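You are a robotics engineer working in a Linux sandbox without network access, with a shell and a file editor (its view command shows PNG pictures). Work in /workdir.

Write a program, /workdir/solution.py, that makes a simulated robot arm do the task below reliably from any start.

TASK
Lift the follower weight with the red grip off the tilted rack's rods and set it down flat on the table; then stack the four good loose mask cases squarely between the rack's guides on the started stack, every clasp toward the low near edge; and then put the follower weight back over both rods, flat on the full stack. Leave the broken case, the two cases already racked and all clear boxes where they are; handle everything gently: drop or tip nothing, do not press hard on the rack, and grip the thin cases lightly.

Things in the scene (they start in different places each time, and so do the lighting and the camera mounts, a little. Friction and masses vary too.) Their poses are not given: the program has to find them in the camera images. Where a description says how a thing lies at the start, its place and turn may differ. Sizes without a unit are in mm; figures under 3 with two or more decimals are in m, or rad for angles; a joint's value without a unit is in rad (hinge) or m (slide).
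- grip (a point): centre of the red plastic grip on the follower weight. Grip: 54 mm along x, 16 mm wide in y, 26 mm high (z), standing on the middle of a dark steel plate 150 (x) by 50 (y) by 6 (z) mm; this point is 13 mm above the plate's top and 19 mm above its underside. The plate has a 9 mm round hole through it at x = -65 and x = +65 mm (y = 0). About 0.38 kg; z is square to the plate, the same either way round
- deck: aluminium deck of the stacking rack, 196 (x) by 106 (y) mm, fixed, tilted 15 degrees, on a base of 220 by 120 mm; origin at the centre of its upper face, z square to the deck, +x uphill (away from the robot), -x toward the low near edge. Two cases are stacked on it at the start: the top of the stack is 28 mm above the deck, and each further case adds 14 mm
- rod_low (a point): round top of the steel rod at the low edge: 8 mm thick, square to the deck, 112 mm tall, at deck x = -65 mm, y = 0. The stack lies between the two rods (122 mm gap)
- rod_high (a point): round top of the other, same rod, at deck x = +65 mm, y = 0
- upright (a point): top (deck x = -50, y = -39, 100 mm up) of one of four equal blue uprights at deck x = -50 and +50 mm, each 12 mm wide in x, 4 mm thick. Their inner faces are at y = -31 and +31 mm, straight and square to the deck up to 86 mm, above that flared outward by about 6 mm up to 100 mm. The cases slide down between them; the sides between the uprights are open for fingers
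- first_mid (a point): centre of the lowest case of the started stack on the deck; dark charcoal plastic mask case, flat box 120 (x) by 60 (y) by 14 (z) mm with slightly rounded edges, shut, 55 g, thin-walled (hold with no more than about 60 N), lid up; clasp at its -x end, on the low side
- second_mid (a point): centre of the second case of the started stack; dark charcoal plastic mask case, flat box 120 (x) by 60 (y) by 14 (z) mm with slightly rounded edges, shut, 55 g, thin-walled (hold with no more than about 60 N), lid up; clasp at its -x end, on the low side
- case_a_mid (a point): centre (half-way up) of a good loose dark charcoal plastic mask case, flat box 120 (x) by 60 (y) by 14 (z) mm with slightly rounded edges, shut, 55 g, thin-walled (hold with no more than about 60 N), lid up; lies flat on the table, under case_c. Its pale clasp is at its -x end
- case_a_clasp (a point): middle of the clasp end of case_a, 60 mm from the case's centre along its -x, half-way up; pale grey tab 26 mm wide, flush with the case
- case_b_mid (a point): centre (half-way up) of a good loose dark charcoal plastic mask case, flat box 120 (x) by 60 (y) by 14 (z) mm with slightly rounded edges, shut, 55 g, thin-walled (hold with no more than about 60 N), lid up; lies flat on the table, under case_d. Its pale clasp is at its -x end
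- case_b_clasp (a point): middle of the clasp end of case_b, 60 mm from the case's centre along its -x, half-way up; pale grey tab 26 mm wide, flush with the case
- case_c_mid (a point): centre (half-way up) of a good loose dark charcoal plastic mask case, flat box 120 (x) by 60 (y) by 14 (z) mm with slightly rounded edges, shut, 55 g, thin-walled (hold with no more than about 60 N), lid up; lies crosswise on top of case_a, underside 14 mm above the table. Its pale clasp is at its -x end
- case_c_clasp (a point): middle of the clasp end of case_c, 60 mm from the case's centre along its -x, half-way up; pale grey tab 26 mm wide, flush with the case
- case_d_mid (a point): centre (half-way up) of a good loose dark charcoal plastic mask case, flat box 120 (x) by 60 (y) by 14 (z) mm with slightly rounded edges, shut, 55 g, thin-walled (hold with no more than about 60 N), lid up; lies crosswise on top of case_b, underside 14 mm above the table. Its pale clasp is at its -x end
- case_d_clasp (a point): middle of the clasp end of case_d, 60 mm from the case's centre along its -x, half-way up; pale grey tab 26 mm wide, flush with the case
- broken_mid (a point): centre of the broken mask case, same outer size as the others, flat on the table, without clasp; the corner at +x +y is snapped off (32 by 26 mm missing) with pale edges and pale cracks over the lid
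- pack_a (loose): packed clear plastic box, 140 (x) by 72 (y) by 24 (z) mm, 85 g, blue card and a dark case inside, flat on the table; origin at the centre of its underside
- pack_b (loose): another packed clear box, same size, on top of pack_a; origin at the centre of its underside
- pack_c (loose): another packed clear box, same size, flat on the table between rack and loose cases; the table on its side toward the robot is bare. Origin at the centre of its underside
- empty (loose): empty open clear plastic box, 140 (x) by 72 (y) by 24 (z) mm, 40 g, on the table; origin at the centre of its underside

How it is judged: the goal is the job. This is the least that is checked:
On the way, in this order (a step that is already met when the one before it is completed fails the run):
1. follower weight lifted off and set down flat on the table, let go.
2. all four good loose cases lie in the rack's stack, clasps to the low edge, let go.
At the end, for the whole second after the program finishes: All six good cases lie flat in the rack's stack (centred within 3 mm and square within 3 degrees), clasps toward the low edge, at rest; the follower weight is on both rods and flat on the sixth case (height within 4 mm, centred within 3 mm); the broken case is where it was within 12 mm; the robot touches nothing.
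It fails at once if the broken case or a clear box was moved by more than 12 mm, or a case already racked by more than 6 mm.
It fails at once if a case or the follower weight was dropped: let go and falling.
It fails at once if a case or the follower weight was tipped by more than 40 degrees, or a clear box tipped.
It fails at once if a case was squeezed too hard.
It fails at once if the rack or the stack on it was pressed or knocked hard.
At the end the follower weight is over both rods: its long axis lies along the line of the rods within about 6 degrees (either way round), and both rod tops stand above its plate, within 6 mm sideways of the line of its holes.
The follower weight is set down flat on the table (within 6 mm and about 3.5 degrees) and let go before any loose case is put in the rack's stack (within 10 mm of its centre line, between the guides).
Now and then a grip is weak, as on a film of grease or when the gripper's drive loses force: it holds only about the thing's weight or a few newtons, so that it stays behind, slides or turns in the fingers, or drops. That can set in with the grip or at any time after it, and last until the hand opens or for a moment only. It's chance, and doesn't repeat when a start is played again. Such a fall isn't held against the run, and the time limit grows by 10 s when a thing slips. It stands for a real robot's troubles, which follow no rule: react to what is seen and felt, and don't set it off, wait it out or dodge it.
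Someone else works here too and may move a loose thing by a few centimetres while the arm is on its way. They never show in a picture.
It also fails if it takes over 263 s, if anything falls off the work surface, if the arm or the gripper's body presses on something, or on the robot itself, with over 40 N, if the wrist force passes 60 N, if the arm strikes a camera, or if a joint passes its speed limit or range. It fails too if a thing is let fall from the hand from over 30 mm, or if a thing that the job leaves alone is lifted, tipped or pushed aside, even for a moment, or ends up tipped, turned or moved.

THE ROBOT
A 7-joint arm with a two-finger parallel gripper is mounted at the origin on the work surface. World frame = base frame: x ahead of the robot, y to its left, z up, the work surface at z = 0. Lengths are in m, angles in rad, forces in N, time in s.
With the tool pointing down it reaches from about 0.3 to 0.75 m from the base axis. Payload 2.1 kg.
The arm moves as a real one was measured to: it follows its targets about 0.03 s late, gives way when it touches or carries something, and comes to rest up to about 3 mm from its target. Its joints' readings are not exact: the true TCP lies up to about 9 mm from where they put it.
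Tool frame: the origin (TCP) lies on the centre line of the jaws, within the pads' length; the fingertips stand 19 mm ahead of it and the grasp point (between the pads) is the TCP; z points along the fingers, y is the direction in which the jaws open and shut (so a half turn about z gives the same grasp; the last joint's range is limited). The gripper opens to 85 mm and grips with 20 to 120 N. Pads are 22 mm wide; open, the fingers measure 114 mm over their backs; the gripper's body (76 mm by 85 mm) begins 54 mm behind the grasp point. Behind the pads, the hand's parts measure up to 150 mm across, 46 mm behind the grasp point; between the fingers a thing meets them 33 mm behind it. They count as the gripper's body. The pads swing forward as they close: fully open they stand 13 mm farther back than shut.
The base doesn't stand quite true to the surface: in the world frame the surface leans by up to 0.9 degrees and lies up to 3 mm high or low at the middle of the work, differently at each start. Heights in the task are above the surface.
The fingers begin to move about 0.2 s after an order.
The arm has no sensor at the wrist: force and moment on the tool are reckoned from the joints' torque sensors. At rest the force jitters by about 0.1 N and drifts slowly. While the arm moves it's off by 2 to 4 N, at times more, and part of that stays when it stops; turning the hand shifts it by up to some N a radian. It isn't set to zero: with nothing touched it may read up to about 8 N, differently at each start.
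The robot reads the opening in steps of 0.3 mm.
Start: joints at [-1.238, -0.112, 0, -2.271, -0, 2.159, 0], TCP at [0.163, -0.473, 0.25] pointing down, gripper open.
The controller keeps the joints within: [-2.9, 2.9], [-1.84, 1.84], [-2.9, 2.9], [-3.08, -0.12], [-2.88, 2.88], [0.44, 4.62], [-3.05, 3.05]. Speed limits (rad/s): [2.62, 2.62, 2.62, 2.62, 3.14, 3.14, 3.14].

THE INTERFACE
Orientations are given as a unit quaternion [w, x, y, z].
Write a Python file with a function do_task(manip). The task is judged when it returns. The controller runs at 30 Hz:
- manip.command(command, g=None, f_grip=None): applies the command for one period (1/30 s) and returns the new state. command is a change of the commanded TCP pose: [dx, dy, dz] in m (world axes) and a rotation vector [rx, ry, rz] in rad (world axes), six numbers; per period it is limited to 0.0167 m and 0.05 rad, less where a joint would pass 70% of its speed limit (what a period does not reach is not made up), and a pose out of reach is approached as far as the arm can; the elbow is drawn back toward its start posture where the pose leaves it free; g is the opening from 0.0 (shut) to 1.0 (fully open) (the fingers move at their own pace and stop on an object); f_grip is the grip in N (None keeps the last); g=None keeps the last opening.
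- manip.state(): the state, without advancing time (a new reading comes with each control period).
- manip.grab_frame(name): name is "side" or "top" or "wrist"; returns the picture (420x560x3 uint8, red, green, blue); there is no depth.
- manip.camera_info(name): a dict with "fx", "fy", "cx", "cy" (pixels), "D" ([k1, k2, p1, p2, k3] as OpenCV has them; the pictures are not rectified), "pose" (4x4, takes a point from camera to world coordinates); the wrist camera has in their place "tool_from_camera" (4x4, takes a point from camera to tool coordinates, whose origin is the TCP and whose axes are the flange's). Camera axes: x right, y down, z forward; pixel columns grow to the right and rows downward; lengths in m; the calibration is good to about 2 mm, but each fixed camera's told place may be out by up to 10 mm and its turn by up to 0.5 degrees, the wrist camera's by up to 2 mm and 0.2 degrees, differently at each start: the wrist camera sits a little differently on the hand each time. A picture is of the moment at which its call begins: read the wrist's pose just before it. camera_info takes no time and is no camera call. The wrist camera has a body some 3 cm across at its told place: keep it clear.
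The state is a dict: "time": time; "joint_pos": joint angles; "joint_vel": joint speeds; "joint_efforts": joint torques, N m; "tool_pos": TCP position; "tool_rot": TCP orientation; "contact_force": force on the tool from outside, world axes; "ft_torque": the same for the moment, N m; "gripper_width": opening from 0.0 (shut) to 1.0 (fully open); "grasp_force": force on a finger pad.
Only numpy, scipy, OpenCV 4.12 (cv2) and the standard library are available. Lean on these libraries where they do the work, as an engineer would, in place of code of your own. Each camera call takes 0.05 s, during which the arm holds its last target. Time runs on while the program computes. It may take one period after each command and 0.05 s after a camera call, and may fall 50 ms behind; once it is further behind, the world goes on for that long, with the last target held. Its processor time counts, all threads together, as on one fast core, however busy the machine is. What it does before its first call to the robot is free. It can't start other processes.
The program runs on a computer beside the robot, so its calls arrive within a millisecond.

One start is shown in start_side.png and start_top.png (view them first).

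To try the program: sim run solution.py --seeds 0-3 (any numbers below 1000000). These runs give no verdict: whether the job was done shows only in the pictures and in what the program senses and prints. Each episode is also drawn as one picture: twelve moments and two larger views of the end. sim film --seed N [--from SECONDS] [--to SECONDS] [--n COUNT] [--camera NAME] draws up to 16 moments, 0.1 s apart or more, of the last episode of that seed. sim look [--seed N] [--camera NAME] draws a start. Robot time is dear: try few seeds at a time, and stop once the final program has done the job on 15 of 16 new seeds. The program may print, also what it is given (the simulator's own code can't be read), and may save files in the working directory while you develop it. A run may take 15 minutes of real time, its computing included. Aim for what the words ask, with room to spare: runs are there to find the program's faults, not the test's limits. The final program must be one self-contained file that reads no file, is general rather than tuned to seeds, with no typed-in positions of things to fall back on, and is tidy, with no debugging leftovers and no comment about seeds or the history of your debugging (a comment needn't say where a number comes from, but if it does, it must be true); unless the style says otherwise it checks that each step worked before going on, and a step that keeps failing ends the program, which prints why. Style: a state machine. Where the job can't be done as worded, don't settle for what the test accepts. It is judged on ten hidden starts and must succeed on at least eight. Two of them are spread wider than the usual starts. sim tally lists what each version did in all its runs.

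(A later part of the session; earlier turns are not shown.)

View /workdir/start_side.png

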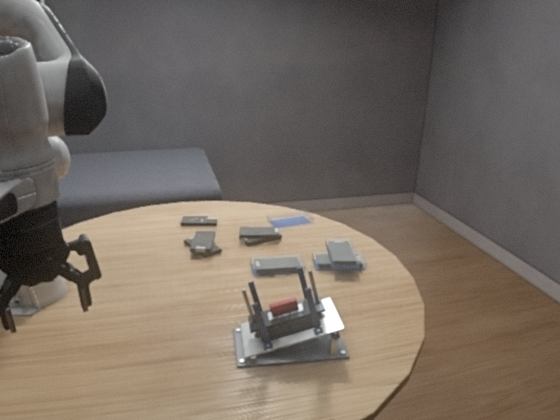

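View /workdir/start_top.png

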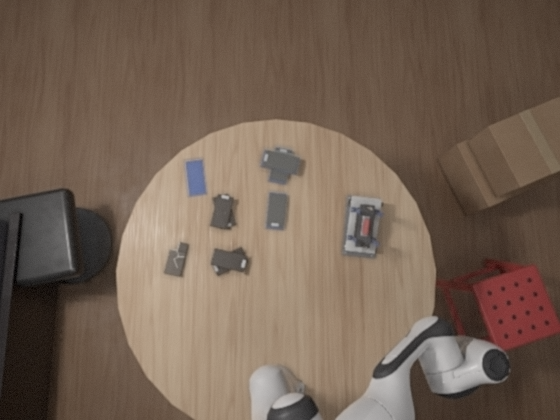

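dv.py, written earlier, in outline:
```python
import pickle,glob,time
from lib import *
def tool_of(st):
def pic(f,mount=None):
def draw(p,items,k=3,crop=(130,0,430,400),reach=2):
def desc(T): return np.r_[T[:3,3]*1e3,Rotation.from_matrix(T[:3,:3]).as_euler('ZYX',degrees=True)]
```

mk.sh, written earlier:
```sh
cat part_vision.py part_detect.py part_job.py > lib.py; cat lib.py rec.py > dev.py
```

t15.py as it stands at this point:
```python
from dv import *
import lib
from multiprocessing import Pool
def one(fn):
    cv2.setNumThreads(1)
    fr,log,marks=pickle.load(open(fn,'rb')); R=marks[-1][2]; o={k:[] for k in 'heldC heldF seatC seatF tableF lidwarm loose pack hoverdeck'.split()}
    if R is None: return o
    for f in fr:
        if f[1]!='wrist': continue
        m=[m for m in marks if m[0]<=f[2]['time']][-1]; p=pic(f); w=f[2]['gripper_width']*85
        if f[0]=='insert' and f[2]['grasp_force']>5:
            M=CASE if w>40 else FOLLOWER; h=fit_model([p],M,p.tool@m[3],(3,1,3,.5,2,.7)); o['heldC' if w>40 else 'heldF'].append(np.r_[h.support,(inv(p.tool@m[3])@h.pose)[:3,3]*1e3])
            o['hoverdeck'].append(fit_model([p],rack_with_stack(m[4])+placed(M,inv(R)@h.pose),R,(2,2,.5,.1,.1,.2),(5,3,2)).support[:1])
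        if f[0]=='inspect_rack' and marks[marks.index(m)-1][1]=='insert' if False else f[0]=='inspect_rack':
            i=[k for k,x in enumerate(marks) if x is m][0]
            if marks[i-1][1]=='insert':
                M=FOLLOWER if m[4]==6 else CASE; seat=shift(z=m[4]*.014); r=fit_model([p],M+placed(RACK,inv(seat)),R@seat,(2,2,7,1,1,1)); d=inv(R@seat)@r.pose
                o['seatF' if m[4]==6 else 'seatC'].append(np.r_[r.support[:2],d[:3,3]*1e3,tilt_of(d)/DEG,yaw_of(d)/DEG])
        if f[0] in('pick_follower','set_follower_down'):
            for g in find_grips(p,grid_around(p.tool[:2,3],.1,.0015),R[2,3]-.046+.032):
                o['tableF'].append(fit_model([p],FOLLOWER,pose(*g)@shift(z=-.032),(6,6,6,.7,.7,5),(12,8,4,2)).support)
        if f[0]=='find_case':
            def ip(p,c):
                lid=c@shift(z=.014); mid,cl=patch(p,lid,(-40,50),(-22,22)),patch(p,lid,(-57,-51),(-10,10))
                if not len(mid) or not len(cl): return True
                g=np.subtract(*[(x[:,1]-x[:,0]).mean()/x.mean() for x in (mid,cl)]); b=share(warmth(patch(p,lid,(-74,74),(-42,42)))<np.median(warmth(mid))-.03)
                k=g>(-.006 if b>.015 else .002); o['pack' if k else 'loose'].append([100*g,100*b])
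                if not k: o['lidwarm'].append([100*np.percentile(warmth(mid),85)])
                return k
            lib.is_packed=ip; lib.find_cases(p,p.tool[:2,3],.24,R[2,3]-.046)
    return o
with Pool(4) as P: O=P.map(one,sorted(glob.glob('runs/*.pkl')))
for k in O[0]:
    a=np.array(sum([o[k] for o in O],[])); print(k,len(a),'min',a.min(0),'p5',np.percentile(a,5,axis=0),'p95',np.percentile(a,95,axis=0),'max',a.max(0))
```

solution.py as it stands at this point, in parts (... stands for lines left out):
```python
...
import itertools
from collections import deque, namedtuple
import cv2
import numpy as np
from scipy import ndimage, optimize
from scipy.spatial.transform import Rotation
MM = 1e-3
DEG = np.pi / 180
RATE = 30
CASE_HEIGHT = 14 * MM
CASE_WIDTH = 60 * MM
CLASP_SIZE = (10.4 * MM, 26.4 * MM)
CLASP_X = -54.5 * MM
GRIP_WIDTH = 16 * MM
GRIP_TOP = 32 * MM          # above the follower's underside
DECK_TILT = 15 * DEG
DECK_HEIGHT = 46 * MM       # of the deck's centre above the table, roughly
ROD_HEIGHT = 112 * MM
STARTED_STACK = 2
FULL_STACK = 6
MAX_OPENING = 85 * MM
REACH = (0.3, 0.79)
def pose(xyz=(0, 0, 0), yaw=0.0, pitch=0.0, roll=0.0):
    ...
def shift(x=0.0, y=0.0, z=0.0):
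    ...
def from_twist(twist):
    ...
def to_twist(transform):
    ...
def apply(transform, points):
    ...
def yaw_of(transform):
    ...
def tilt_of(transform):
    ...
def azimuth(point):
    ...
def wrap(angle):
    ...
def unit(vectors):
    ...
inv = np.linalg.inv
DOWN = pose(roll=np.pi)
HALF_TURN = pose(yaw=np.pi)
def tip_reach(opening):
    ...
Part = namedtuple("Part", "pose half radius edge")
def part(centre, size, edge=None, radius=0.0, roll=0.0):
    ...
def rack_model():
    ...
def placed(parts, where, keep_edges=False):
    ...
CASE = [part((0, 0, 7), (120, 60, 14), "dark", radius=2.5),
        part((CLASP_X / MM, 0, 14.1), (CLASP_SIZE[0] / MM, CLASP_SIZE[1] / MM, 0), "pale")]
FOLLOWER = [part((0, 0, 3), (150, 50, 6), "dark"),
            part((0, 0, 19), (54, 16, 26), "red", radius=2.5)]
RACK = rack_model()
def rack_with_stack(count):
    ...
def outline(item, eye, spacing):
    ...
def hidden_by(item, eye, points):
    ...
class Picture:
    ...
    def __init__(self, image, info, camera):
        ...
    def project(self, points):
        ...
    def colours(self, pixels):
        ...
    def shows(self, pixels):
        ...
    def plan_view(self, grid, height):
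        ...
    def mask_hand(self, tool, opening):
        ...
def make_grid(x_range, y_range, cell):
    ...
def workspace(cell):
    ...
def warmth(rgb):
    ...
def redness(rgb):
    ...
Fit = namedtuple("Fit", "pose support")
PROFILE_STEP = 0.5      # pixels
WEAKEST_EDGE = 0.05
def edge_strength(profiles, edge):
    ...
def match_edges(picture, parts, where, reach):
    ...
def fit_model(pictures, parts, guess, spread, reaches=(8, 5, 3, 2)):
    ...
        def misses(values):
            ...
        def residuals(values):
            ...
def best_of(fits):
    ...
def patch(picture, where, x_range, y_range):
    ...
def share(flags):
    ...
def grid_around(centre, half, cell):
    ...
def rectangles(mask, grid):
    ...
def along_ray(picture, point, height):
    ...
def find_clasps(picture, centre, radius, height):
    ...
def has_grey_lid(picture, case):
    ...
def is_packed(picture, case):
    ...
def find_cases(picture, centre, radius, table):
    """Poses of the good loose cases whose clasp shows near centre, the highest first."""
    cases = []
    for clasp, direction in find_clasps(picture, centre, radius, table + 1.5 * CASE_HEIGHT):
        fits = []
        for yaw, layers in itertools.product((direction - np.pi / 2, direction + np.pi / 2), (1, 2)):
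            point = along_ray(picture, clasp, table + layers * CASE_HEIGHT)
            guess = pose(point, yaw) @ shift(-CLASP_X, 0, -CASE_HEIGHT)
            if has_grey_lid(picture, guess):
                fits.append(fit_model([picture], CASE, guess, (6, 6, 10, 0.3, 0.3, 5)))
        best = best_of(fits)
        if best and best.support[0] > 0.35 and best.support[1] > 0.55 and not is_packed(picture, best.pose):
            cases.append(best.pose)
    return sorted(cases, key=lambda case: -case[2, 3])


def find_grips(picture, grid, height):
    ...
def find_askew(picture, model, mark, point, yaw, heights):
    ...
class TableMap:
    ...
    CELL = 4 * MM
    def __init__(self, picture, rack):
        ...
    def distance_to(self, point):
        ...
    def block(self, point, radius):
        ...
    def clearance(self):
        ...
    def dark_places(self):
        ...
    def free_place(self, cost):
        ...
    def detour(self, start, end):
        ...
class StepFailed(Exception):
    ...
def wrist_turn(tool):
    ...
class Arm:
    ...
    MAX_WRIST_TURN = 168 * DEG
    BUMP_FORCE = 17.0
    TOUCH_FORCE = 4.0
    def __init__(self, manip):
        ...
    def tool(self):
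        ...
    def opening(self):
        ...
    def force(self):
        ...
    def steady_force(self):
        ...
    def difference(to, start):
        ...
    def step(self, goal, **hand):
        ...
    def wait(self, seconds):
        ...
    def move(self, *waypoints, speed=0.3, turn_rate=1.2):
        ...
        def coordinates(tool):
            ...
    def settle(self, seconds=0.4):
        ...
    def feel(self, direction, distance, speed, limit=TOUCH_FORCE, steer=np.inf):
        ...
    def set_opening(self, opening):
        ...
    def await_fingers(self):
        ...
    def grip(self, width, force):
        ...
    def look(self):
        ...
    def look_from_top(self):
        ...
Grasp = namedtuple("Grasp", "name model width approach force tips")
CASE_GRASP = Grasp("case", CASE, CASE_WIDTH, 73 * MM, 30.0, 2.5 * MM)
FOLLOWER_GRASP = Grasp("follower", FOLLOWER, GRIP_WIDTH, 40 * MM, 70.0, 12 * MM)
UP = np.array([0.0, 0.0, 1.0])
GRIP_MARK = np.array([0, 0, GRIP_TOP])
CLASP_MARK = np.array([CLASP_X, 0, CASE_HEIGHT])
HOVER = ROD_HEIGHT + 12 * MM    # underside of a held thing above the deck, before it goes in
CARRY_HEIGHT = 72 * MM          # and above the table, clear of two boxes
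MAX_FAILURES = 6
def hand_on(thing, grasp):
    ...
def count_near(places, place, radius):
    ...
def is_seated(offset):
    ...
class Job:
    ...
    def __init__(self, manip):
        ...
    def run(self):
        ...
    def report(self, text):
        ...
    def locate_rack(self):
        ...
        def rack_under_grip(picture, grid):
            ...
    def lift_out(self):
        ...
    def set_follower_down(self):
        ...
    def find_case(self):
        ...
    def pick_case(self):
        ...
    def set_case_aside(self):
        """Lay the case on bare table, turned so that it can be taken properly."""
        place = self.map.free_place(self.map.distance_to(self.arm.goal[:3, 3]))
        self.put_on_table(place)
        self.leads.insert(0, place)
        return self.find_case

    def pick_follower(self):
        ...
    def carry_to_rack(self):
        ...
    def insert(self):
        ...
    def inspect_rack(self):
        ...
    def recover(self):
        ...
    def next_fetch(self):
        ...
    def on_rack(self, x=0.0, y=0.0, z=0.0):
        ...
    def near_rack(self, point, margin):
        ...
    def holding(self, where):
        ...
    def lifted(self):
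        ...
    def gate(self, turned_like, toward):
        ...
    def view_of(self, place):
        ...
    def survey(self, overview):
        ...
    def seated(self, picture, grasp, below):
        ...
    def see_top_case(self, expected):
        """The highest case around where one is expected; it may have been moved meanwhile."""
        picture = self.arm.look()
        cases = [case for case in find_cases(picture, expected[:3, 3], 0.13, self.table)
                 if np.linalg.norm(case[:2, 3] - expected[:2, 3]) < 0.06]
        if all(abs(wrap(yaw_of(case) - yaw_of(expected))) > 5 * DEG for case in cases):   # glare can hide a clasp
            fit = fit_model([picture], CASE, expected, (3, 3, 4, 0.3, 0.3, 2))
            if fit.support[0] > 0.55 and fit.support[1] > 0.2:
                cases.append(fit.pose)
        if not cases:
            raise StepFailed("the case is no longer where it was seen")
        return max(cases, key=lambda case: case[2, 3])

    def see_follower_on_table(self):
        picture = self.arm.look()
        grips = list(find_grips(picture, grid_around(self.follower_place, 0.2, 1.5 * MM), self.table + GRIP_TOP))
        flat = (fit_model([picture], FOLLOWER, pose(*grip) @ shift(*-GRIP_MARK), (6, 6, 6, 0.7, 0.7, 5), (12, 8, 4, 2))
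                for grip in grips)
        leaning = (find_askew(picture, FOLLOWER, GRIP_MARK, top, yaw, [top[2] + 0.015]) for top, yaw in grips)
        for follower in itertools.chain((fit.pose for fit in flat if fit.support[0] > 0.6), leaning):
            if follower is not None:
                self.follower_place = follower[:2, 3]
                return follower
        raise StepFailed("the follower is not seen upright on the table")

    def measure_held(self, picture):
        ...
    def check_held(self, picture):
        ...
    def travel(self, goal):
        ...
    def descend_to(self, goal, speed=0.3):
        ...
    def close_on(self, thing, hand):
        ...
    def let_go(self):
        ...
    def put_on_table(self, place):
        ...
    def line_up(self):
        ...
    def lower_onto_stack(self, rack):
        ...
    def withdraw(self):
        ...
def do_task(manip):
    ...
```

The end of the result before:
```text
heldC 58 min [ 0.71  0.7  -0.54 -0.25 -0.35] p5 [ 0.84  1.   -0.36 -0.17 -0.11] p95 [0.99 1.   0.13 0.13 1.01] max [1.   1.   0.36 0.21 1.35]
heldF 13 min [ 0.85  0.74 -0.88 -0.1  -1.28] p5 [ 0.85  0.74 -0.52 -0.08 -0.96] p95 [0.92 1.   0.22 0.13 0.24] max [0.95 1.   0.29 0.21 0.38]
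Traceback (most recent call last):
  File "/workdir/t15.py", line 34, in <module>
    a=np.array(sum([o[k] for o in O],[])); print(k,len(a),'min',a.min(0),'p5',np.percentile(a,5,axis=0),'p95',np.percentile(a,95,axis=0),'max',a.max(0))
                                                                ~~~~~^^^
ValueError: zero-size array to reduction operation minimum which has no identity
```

```bash
cd /workdir; sed -i "s/m=\[m for m in marks if m\[0\]<=f\[2\]\['time'\]\]\[-1\]/m=[m for m in marks if m[0]<f[2]['time'] and ' ' not in m[1]][-1]/; s/if marks\[i-1\]\[1\]=='insert':/if marks[i-1][1]=='insert':/" t15.py; sed -i "s/if f\[1\]!='wrist': continue/if f[1]!='wrist' or f[2]['time']<1: continue/" t15.py; OMP_NUM_THREADS=1 OPENBLAS_NUM_THREADS=1 python3 t15.py
```

```text
heldC 58 min [ 0.71  0.7  -0.54 -0.25 -3.93] p5 [ 0.84  1.   -0.41 -0.17 -0.2 ] p95 [0.99 1.   0.13 0.13 1.01] max [1.   1.   0.36 0.21 1.35]
heldF 13 min [ 0.85  0.74 -0.88 -0.1  -1.28] p5 [ 0.85  0.74 -0.52 -0.08 -0.96] p95 [0.92 1.   0.22 0.13 0.24] max [0.95 1.   0.29 0.21 0.38]
seatC 56 min [ 0.77  0.98 -0.47 -0.49 -2.47  0.01 -0.82] p5 [ 0.79  1.   -0.3  -0.2  -2.29  0.1  -0.23] p95 [ 0.91  1.    0.07  0.94 -0.96  0.77  0.1 ] max [ 0.93  1.    0.14  1.02 -0.55  1.1   0.19]
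seatF 13 min [ 0.38  0.88 -0.46  0.11  0.64  0.03 -0.06] p5 [ 0.38  0.9  -0.46  0.12  0.67  0.11 -0.06] p95 [ 0.51  1.   -0.09  0.45  1.38  0.72  0.05] max [ 0.53  1.   -0.09  0.45  1.46  0.76  0.09]
tableF 65 min [0.05 0.03] p5 [0.1  0.43] p95 [1. 1.] max [1. 1.]
lidwarm 135 min [-0.55] p5 [-0.5] p95 [2.3] max [5.94]
loose 135 min [-5.05  0.  ] p5 [-4.3  0. ] p95 [-1.05  0.  ] max [ 0.11 15.82]
pack 33 min [-0.39  2.78] p5 [0.24 3.48] p95 [ 2.43 14.76] max [ 2.63 19.3 ]
hoverdeck 71 min [0.74] p5 [0.82] p95 [1.] max [1.]
```

```bash
cd /workdir; python3 - <<'E'
s=open('t15.py').read()
s=s.replace("                return k\n","                if (not k and (g>-.005 or b>.005)) or (k and g<.002): print(fn,round(f[2]['time'],1),k,desc(c)[:4],'%.2f %.1f'%(100*g,100*b),'dist %.2f'%np.linalg.norm(c[:2,3]-p.tool[:2,3]))\n                return k\n")
s=s.replace("(12,8,4,2)).support)\n","(12,8,4,2)).support)\n                if o['tableF'][-1][0]<.7: print(fn,f[0],f[2]['time'],g,p.tool[:3,3],o['tableF'][-1])\n")
s=s[:s.index('for k in O[0]')]
open('t16.py','w').write(s)
E
OMP_NUM_THREADS=1 OPENBLAS_NUM_THREADS=1 python3 t16.py
```

```text
runs/20159.pkl 42.7 False [500.88 335.29  11.57 118.22] -4.58 0.8 dist 0.18
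runs/20159.pkl pick_follower 109.925 (array([ 0.38, -0.42,  0.04]), np.float64(-0.781382005139686)) [ 0.37 -0.42  0.07] [0.05 0.48]
runs/45507.pkl 63.4 True [637.98 -33.75   3.26 -25.57] -0.39 3.9 dist 0.20
runs/45507.pkl 84.0 True [638.   -33.81   3.21 -25.55] -0.38 3.9 dist 0.20
runs/72433.pkl 128.5 False [794.86  52.94  18.71  79.09] -3.38 15.8 dist 0.22
runs/24841.pkl 20.3 False [ 431.06  322.3    17.35 -144.08] -0.25 0.0 dist 0.12
runs/24841.pkl pick_follower 142.3667 (array([ 0.41, -0.39,  0.04]), np.float64(-0.7134193184902033)) [ 0.41 -0.38  0.06] [0.05 0.42]
runs/65245.pkl pick_follower 120.9667 (array([ 0.38, -0.42,  0.04]), np.float64(-0.7824919544737545)) [ 0.38 -0.41  0.07] [0.67 0.03]
runs/85447.pkl 68.8 False [ 527.75 -311.06   46.46  -30.62] -1.43 8.4 dist 0.03
runs/13954.pkl pick_follower 126.5167 (array([ 0.33, -0.39,  0.04]), np.float64(-0.8048027788246263)) [ 0.33 -0.39  0.06] [0.14 0.24]
runs/63978.pkl pick_follower 111.4333 (array([ 0.32, -0.39,  0.04]), np.float64(-0.81318260286475)) [ 0.31 -0.38  0.06] [0.44 0.47]
runs/78873.pkl 19.9 False [477.04 185.07   0.73 -72.21] 0.11 0.0 dist 0.18
runs/78873.pkl 54.0 False [478.53 185.64   0.81 -72.16] -0.16 0.0 dist 0.16
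runs/78873.pkl pick_follower 154.925 (array([ 0.4 , -0.4 ,  0.04]), np.float64(-0.6892168700781758)) [ 0.4  -0.39  0.07] [0.08 0.46]
runs/93253.pkl pick_follower 111.5917 (array([ 0.41, -0.4 ,  0.04]), np.float64(-0.7153798862134595)) [ 0.4  -0.39  0.07] [0.1  0.48]
runs/3063.pkl 44.3 False [569.6  224.05  -2.25  83.  ] -5.03 0.7 dist 0.01
runs/3063.pkl 88.3 False [416.96 290.3   -3.6   73.32] -5.05 1.0 dist 0.00
runs/66439.pkl pick_follower 105.0 (array([ 0.32, -0.4 ,  0.04]), np.float64(-0.8947712594791574)) [ 0.32 -0.4   0.15] [0.68 0.89]
runs/66439.pkl pick_follower 109.3667 (array([ 0.32, -0.4 ,  0.04]), np.float64(-0.8934073204423882)) [ 0.32 -0.4   0.15] [0.68 0.89]
runs/66439.pkl pick_follower 113.7333 (array([ 0.32, -0.4 ,  0.04]), np.float64(-0.8972895608037796)) [ 0.32 -0.4   0.15] [0.66 0.89]
runs/66439.pkl pick_follower 118.1 (array([ 0.32, -0.4 ,  0.04]), np.float64(-0.901994786179714)) [ 0.32 -0.4   0.15] [0.65 0.91]
runs/66439.pkl pick_follower 122.4667 (array([ 0.32, -0.4 ,  0.04]), np.float64(-0.8993121816104817)) [ 0.32 -0.4   0.15] [0.67 0.89]
runs/92047.pkl pick_follower 31.35 (array([ 0.45, -0.34,  0.04]), np.float64(-0.15346980932457335)) [ 0.45 -0.34  0.07] [0.13 0.45]
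runs/92047.pkl pick_follower 151.6333 (array([ 0.37, -0.43,  0.04]), np.float64(-0.8058982906385692)) [ 0.36 -0.42  0.07] [0.22 0.48]
runs/97119.pkl pick_follower 121.0167 (array([ 0.38, -0.42,  0.03]), np.float64(-0.7794287754896146)) [ 0.37 -0.42  0.06] [0.25 0.48]
```

```bash
cd /workdir; sed -i 's/if fit.support\[0\] > 0.55 and fit.support\[1\] > 0.2:/if fit.support[0] > 0.55 and fit.support[1] > 0.2 and not is_packed(picture, fit.pose):/; s/(fit.pose for fit in flat if fit.support\[0\] > 0.6)/(fit.pose for fit in flat if fit.support[0] > 0.5)/' part_job.py; sh mk.sh; grep -c "not is_packed" solution.py; awk 'length>120{print FNR}' solution.py; md5sum solution.py; sim run solution.py --seeds 700-707 > f1.txt; grep -E "^seed|peaks|failed|giving|done|aside|Error|Trace|follower on 6" f1.txt | grep -v drawn
```

```text
2
c286b600c49ad10aab813c395b50d742  solution.py
seed 700: ran (123.77 s, 0.28 s of it while the program computed)
  peaks (forces smoothed over 0.04 s; joint_speed as a share of its limit): {'wrist_N': 10.18, 'joint_speed': 0.43}
     122.4 s    the follower on 6 lies 0.2 mm off centre, 0.1 deg off square, 0.4 deg off flat
     122.4 s  done
seed 701: ran (126.72 s, 0.53 s of it while the program computed)
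  peaks (forces smoothed over 0.04 s; joint_speed as a share of its limit): {'wrist_N': 7.97, 'joint_speed': 0.46}
      26.6 s  pick_case failed: it slipped out of the fingers
     125.4 s    the follower on 6 lies 0.4 mm off centre, 0.1 deg off square, 0.1 deg off flat
     125.4 s  done
seed 702: ran (122.3 s, 0.22 s of it while the program computed)
  peaks (forces smoothed over 0.04 s; joint_speed as a share of its limit): {'wrist_N': 9.05, 'joint_speed': 0.48}
     121.0 s    the follower on 6 lies 0.3 mm off centre, 0.1 deg off square, 0.3 deg off flat
     121.0 s  done
seed 703: ran (120.92 s, 0.13 s of it while the program computed)
  peaks (forces smoothed over 0.04 s; joint_speed as a share of its limit): {'wrist_N': 8.56, 'joint_speed': 0.49}
     119.6 s    the follower on 6 lies 0.5 mm off centre, 0.0 deg off square, 0.2 deg off flat
     119.6 s  done
seed 704: ran (117.68 s, 0.67 s of it while the program computed)
  peaks (forces smoothed over 0.04 s; joint_speed as a share of its limit): {'wrist_N': 8.21, 'joint_speed': 0.5}
     116.3 s    the follower on 6 lies 0.4 mm off centre, 0.2 deg off square, 0.5 deg off flat
     116.3 s  done
seed 705: ran (134.77 s, 0.57 s of it while the program computed)
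  peaks (forces smoothed over 0.04 s; joint_speed as a share of its limit): {'wrist_N': 9.15, 'joint_speed': 0.42}
      93.6 s  set_case_aside
     133.4 s    the follower on 6 lies 0.3 mm off centre, 0.0 deg off square, 0.4 deg off flat
     133.4 s  done
seed 706: ran (129.07 s, 0.17 s of it while the program computed)
  peaks (forces smoothed over 0.04 s; joint_speed as a share of its limit): {'wrist_N': 10.36, 'joint_speed': 0.39}
       8.3 s  lift_out failed: it slipped out of the fingers
     127.7 s    the follower on 6 lies 0.4 mm off centre, 0.1 deg off square, 0.4 deg off flat
     127.7 s  done
seed 707: ran (119.99 s, 0.38 s of it while the program computed)
  peaks (forces smoothed over 0.04 s; joint_speed as a share of its limit): {'wrist_N': 8.55, 'joint_speed': 0.45}
     118.6 s    the follower on 6 lies 0.6 mm off centre, 0.0 deg off square, 0.3 deg off flat
     118.6 s  done
```

```bash
cd /workdir; sim run solution.py --seeds 708-715 > f2.txt; grep -E "^seed|peaks|failed|giving|done|aside|Error|Trace|follower on 6" f2.txt | grep -v drawn; cat f1.txt f2.txt | grep "the case on" | awk '{if($8>a)a=$8; if($12>b)b=$12; if($16>c)c=$16} END{print NR,a,b,c}'; python3 - <<'E'
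import cv2,numpy as np,re,subprocess
fs=re.findall(r'picture: (\S+)',open('f1.txt').read()+open('f2.txt').read())
W=[];T=[]
for f in fs:
    im=cv2.imread(f); s=f.split('_')[-1][:3]
    W.append(im[675:1025,190:440])
    st=subprocess.run(['sim','look','--seed',s,'--camera','top'],capture_output=True,text=True).stdout.split()[-1]
    a=cv2.imread(st); b=cv2.resize(im[675:,600:],(560,420),interpolation=cv2.INTER_AREA)
    T.append(cv2.resize(np.hstack([a[120:320,140:330],b[120:320,140:330]]),None,fx=1.3,fy=1.3))
cv2.imwrite('m.png',np.vstack([np.hstack(W[i:i+8]) for i in (0,8)])); cv2.imwrite('m2.png',np.vstack([np.hstack(T[i:i+4]) for i in range(0,16,4)]))
E
sim tally | tail -12
```

View /workdir/m.png

View /workdir/m2.png

```text
seed 708: ran (117.43 s, 0.22 s of it while the program computed)
  peaks (forces smoothed over 0.04 s; joint_speed as a share of its limit): {'wrist_N': 7.66, 'joint_speed': 0.49}
     116.1 s    the follower on 6 lies 0.4 mm off centre, 0.1 deg off square, 0.5 deg off flat
     116.1 s  done
seed 709: ran (120.61 s, 0.42 s of it while the program computed)
  peaks (forces smoothed over 0.04 s; joint_speed as a share of its limit): {'wrist_N': 8.21, 'joint_speed': 0.46}
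     119.3 s    the follower on 6 lies 0.6 mm off centre, 0.0 deg off square, 0.2 deg off flat
     119.3 s  done
seed 710: ran (119.07 s, 0.29 s of it while the program computed)
  peaks (forces smoothed over 0.04 s; joint_speed as a share of its limit): {'wrist_N': 9.22, 'joint_speed': 0.44}
     117.7 s    the follower on 6 lies 0.2 mm off centre, 0.1 deg off square, 0.4 deg off flat
     117.7 s  done
seed 711: ran (120.63 s, 0.22 s of it while the program computed)
  peaks (forces smoothed over 0.04 s; joint_speed as a share of its limit): {'wrist_N': 7.02, 'joint_speed': 0.46}
     119.3 s    the follower on 6 lies 0.3 mm off centre, 0.0 deg off square, 0.2 deg off flat
     119.3 s  done
seed 712: ran (120.52 s, 0.47 s of it while the program computed)
  peaks (forces smoothed over 0.04 s; joint_speed as a share of its limit): {'wrist_N': 7.45, 'joint_speed': 0.47}
     119.2 s    the follower on 6 lies 0.3 mm off centre, 0.1 deg off square, 0.4 deg off flat
     119.2 s  done
seed 713: ran (118.31 s, 0.69 s of it while the program computed)
  peaks (forces smoothed over 0.04 s; joint_speed as a share of its limit): {'wrist_N': 9.63, 'joint_speed': 0.47}
     117.0 s    the follower on 6 lies 0.7 mm off centre, 0.0 deg off square, 0.4 deg off flat
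     117.0 s  done
seed 714: ran (127.51 s, 0.24 s of it while the program computed)
  peaks (forces smoothed over 0.04 s; joint_speed as a share of its limit): {'wrist_N': 8.6, 'joint_speed': 0.48}
     126.2 s    the follower on 6 lies 0.4 mm off centre, 0.0 deg off square, 0.7 deg off flat
     126.2 s  done
seed 715: ran (135.43 s, 0.38 s of it while the program computed)
  peaks (forces smoothed over 0.04 s; joint_speed as a share of its limit): {'wrist_N': 8.41, 'joint_speed': 0.46}
       8.3 s  lift_out failed: it slipped out of the fingers
      15.3 s  lift_out failed: it slipped out of the fingers
     134.1 s    the follower on 6 lies 0.4 mm off centre, 0.0 deg off square, 0.3 deg off flat
     134.1 s  done
64 1.4 0.5 0.8
version 7, dev.py: 4 runs, on seeds 2,13,32,35; peak wrist force 9 N, highest fall 0 mm, largest shift of a thing to be left alone 0 mm
version 8, dev2.py: 1 runs, on seeds 2; peak wrist force 8 N, highest fall 30 mm, largest shift of a thing to be left alone 0 mm
version 9, dev2.py: 1 runs, on seeds 2; peak wrist force 8 N, highest fall 25 mm, largest shift of a thing to be left alone 0 mm
version 10, dev3.py: 1 runs, on seeds 6; peak wrist force 45 N, highest fall 120 mm, largest shift of a thing to be left alone 0 mm
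version 11, dev2.py: 1 runs, on seeds 2; peak wrist force 12 N, highest fall 28 mm, largest shift of a thing to be left alone 1 mm
version 12, dev3.py: 1 runs, on seeds 6; peak wrist force 7 N, highest fall 128 mm, largest shift of a thing to be left alone 0 mm
version 13, dev.py: 4 runs, on seeds 100-103; peak wrist force 8 N, highest fall 0 mm, largest shift of a thing to be left alone 0 mm
version 14, dev2.py: 2 runs, on seeds 1,3; peak wrist force 8 N, highest fall 45 mm, largest shift of a thing to be left alone 0 mm
version 15, solution.py: 8 runs, on seeds 500-507; peak wrist force 9 N, highest fall 0 mm, largest shift of a thing to be left alone 0 mm
version 16, dev2.py: 1 runs, on seeds 500; peak wrist force 6 N, highest fall 0 mm, largest shift of a thing to be left alone 0 mm
version 17, dev2.py: 1 runs, on seeds 504; peak wrist force 8 N, highest fall 0 mm, largest shift of a thing to be left alone 0 mm
version 18, solution.py as it stands: 16 runs, on seeds 700-715; peak wrist force 10 N, highest fall 4 mm, largest shift of a thing to be left alone 1 mm
```

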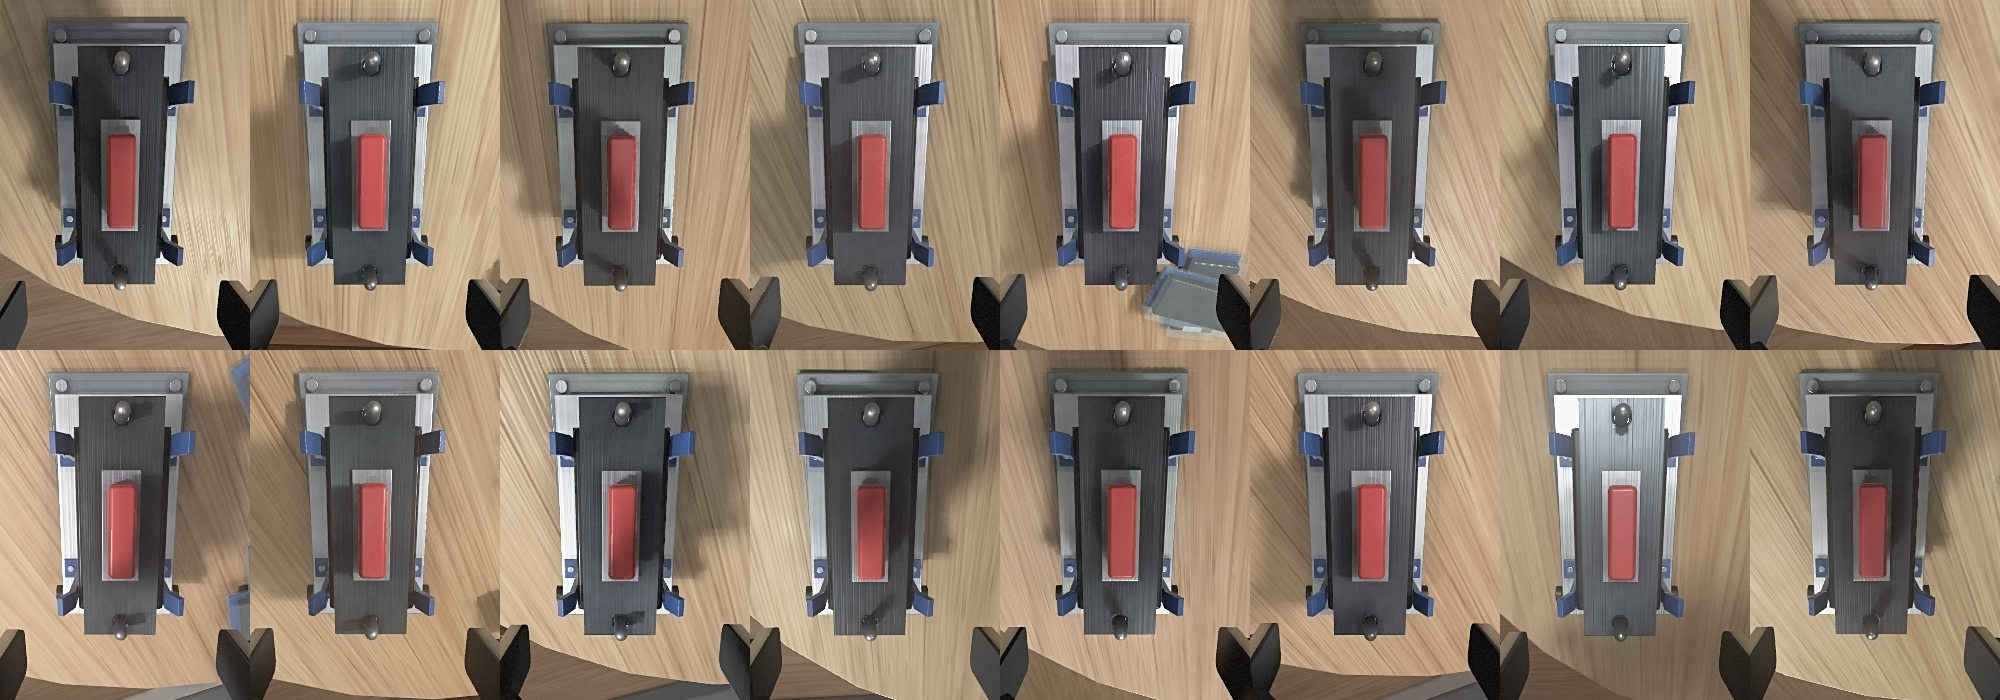

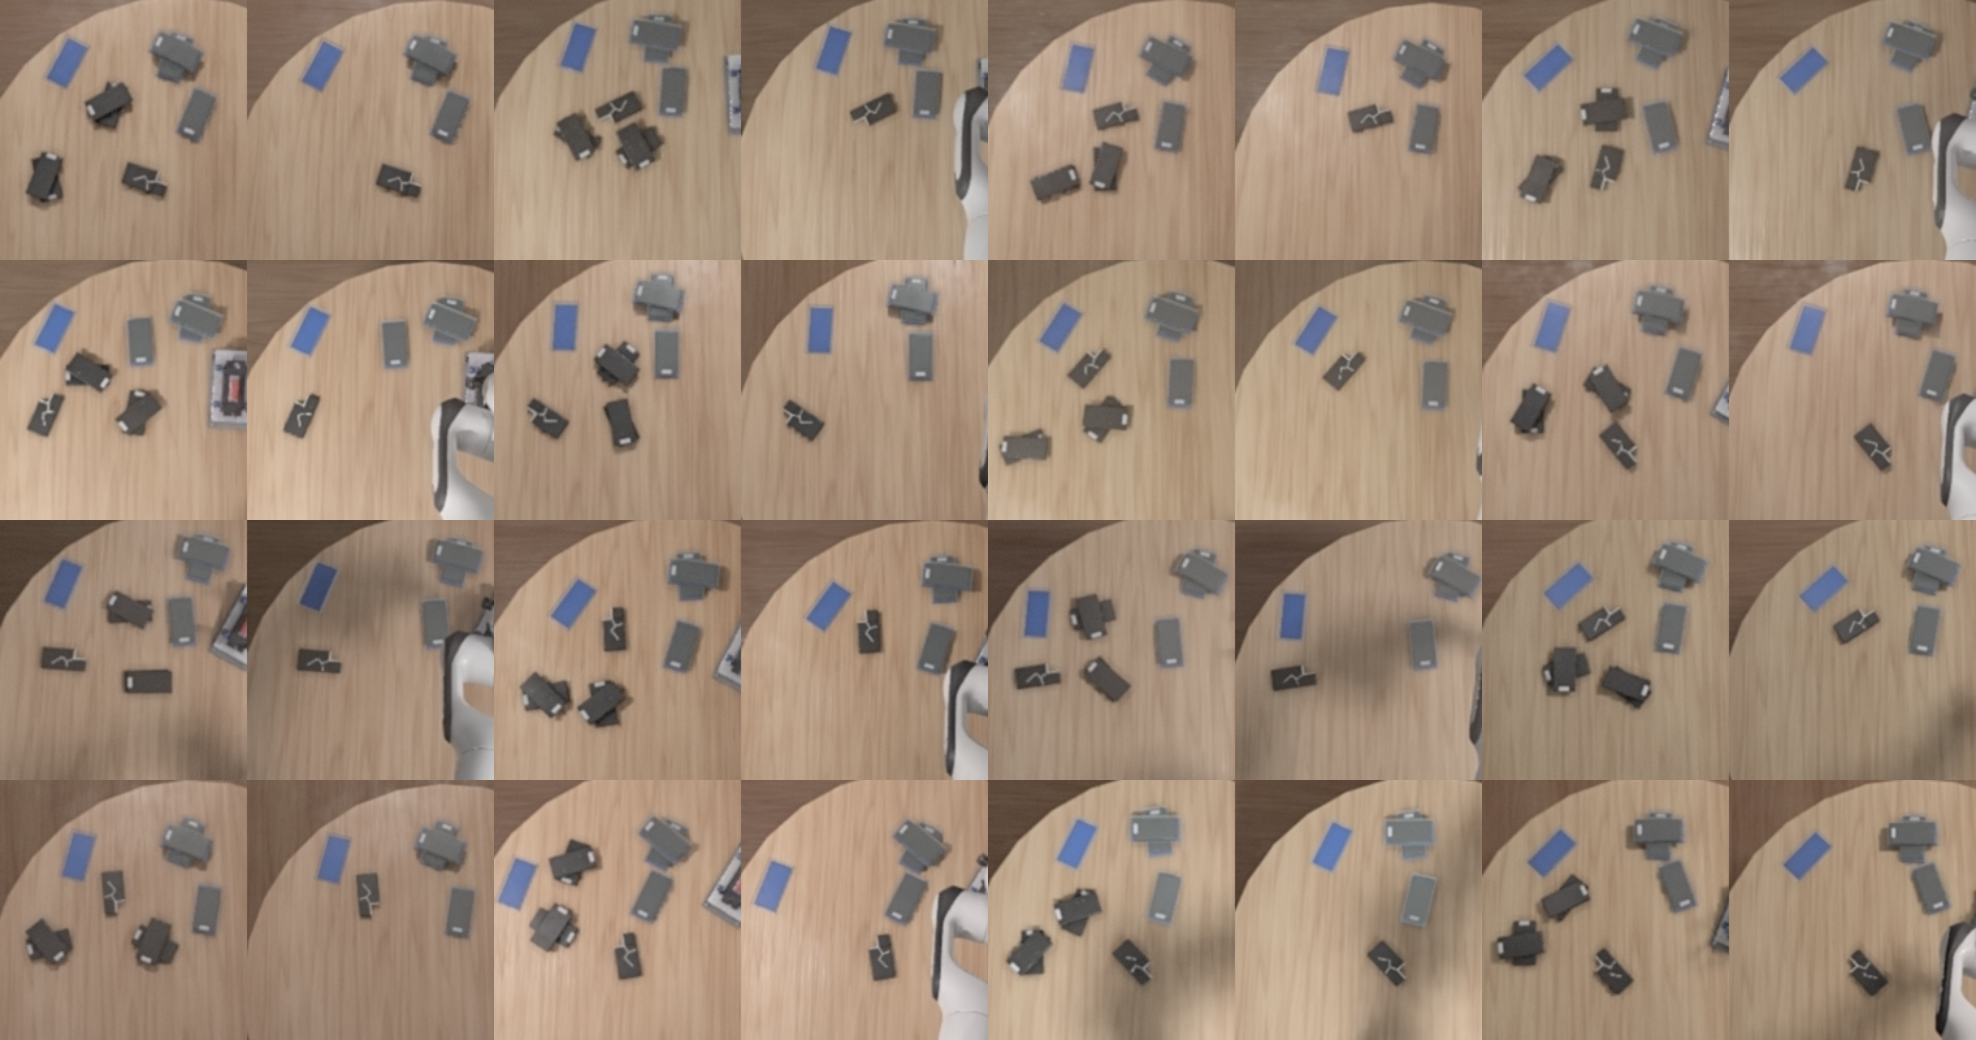

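```bash
cd /workdir; python3 - <<'E'
from dv import *
for fn in sorted(glob.glob('runs/*.pkl')):
    fr,log,marks=pickle.load(open(fn,'rb'))
    for m in marks:
        if 'slipped' in m[1] and m[1].split()[0] in('lift_out','pick_follower','pick_case'):
            L=[l[0] for l in log if m[0]-1.1<l[0]['time']<=m[0]][::3]
            print(fn,m[1].split()[0],[round(s['grasp_force']) for s in L],'dFz',[round(s['contact_force'][2]-L[0]['contact_force'][2]) for s in L])
E
sim tally | head -8; grep -niE "dbg|seed|debug|open\(|pickle" solution.py; md5sum solution.py; mkdir -p dev && mv p0.py p1.py p2.py t[0-9]*.py dv.py dev*.py i.py i3.py inj.py cut.py rec.py lib.py part_*.py mk.sh m*.png o*.txt f?.txt data runs tops dev/; rm -rf __pycache__; ls
```

```text
runs/65245.pkl pick_case [0, 0, 0, 0, 0, 34, 34, 15, 3, 2, 1] dFz [0, 0, 0, -1, -1, -2, 0, -1, -1, -4, -4]
runs/78873.pkl pick_follower [0, 0, 0, 0, 72, 73, 73, 16, 15, 12, 8] dFz [0, 0, 1, 1, -2, 1, 1, -2, -4, -4, -3]
runs/78873.pkl pick_follower [0, 0, 0, 0, 72, 72, 72, 18, 15, 12, 8] dFz [0, 1, 1, 0, -3, 0, 1, -3, -4, -3, -2]
runs/92047.pkl lift_out [0, 0, 0, 0, 70, 71, 71, 15, 12, 9, 13] dFz [0, 0, 0, 0, -3, -2, -5, -4, -3, -2, -6]
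runs/97119.pkl pick_case [0, 0, 0, 0, 0, 34, 34, 28, 5, 5, 3, 0] dFz [0, 0, 0, 0, 0, -2, -1, -2, -3, -4, -4, -2]
versions 1-6: 19 runs
version 7, dev.py: 4 runs, on seeds 2,13,32,35; peak wrist force 9 N, highest fall 0 mm, largest shift of a thing to be left alone 0 mm
version 8, dev2.py: 1 runs, on seeds 2; peak wrist force 8 N, highest fall 30 mm, largest shift of a thing to be left alone 0 mm
version 9, dev2.py: 1 runs, on seeds 2; peak wrist force 8 N, highest fall 25 mm, largest shift of a thing to be left alone 0 mm
version 10, dev3.py: 1 runs, on seeds 6; peak wrist force 45 N, highest fall 120 mm, largest shift of a thing to be left alone 0 mm
version 11, dev2.py: 1 runs, on seeds 2; peak wrist force 12 N, highest fall 28 mm, largest shift of a thing to be left alone 1 mm
version 12, dev3.py: 1 runs, on seeds 6; peak wrist force 7 N, highest fall 128 mm, largest shift of a thing to be left alone 0 mm
version 13, dev.py: 4 runs, on seeds 100-103; peak wrist force 8 N, highest fall 0 mm, largest shift of a thing to be left alone 0 mm
c286b600c49ad10aab813c395b50d742  solution.py
dev
pics
solution.py
start_side.png
start_top.png
```

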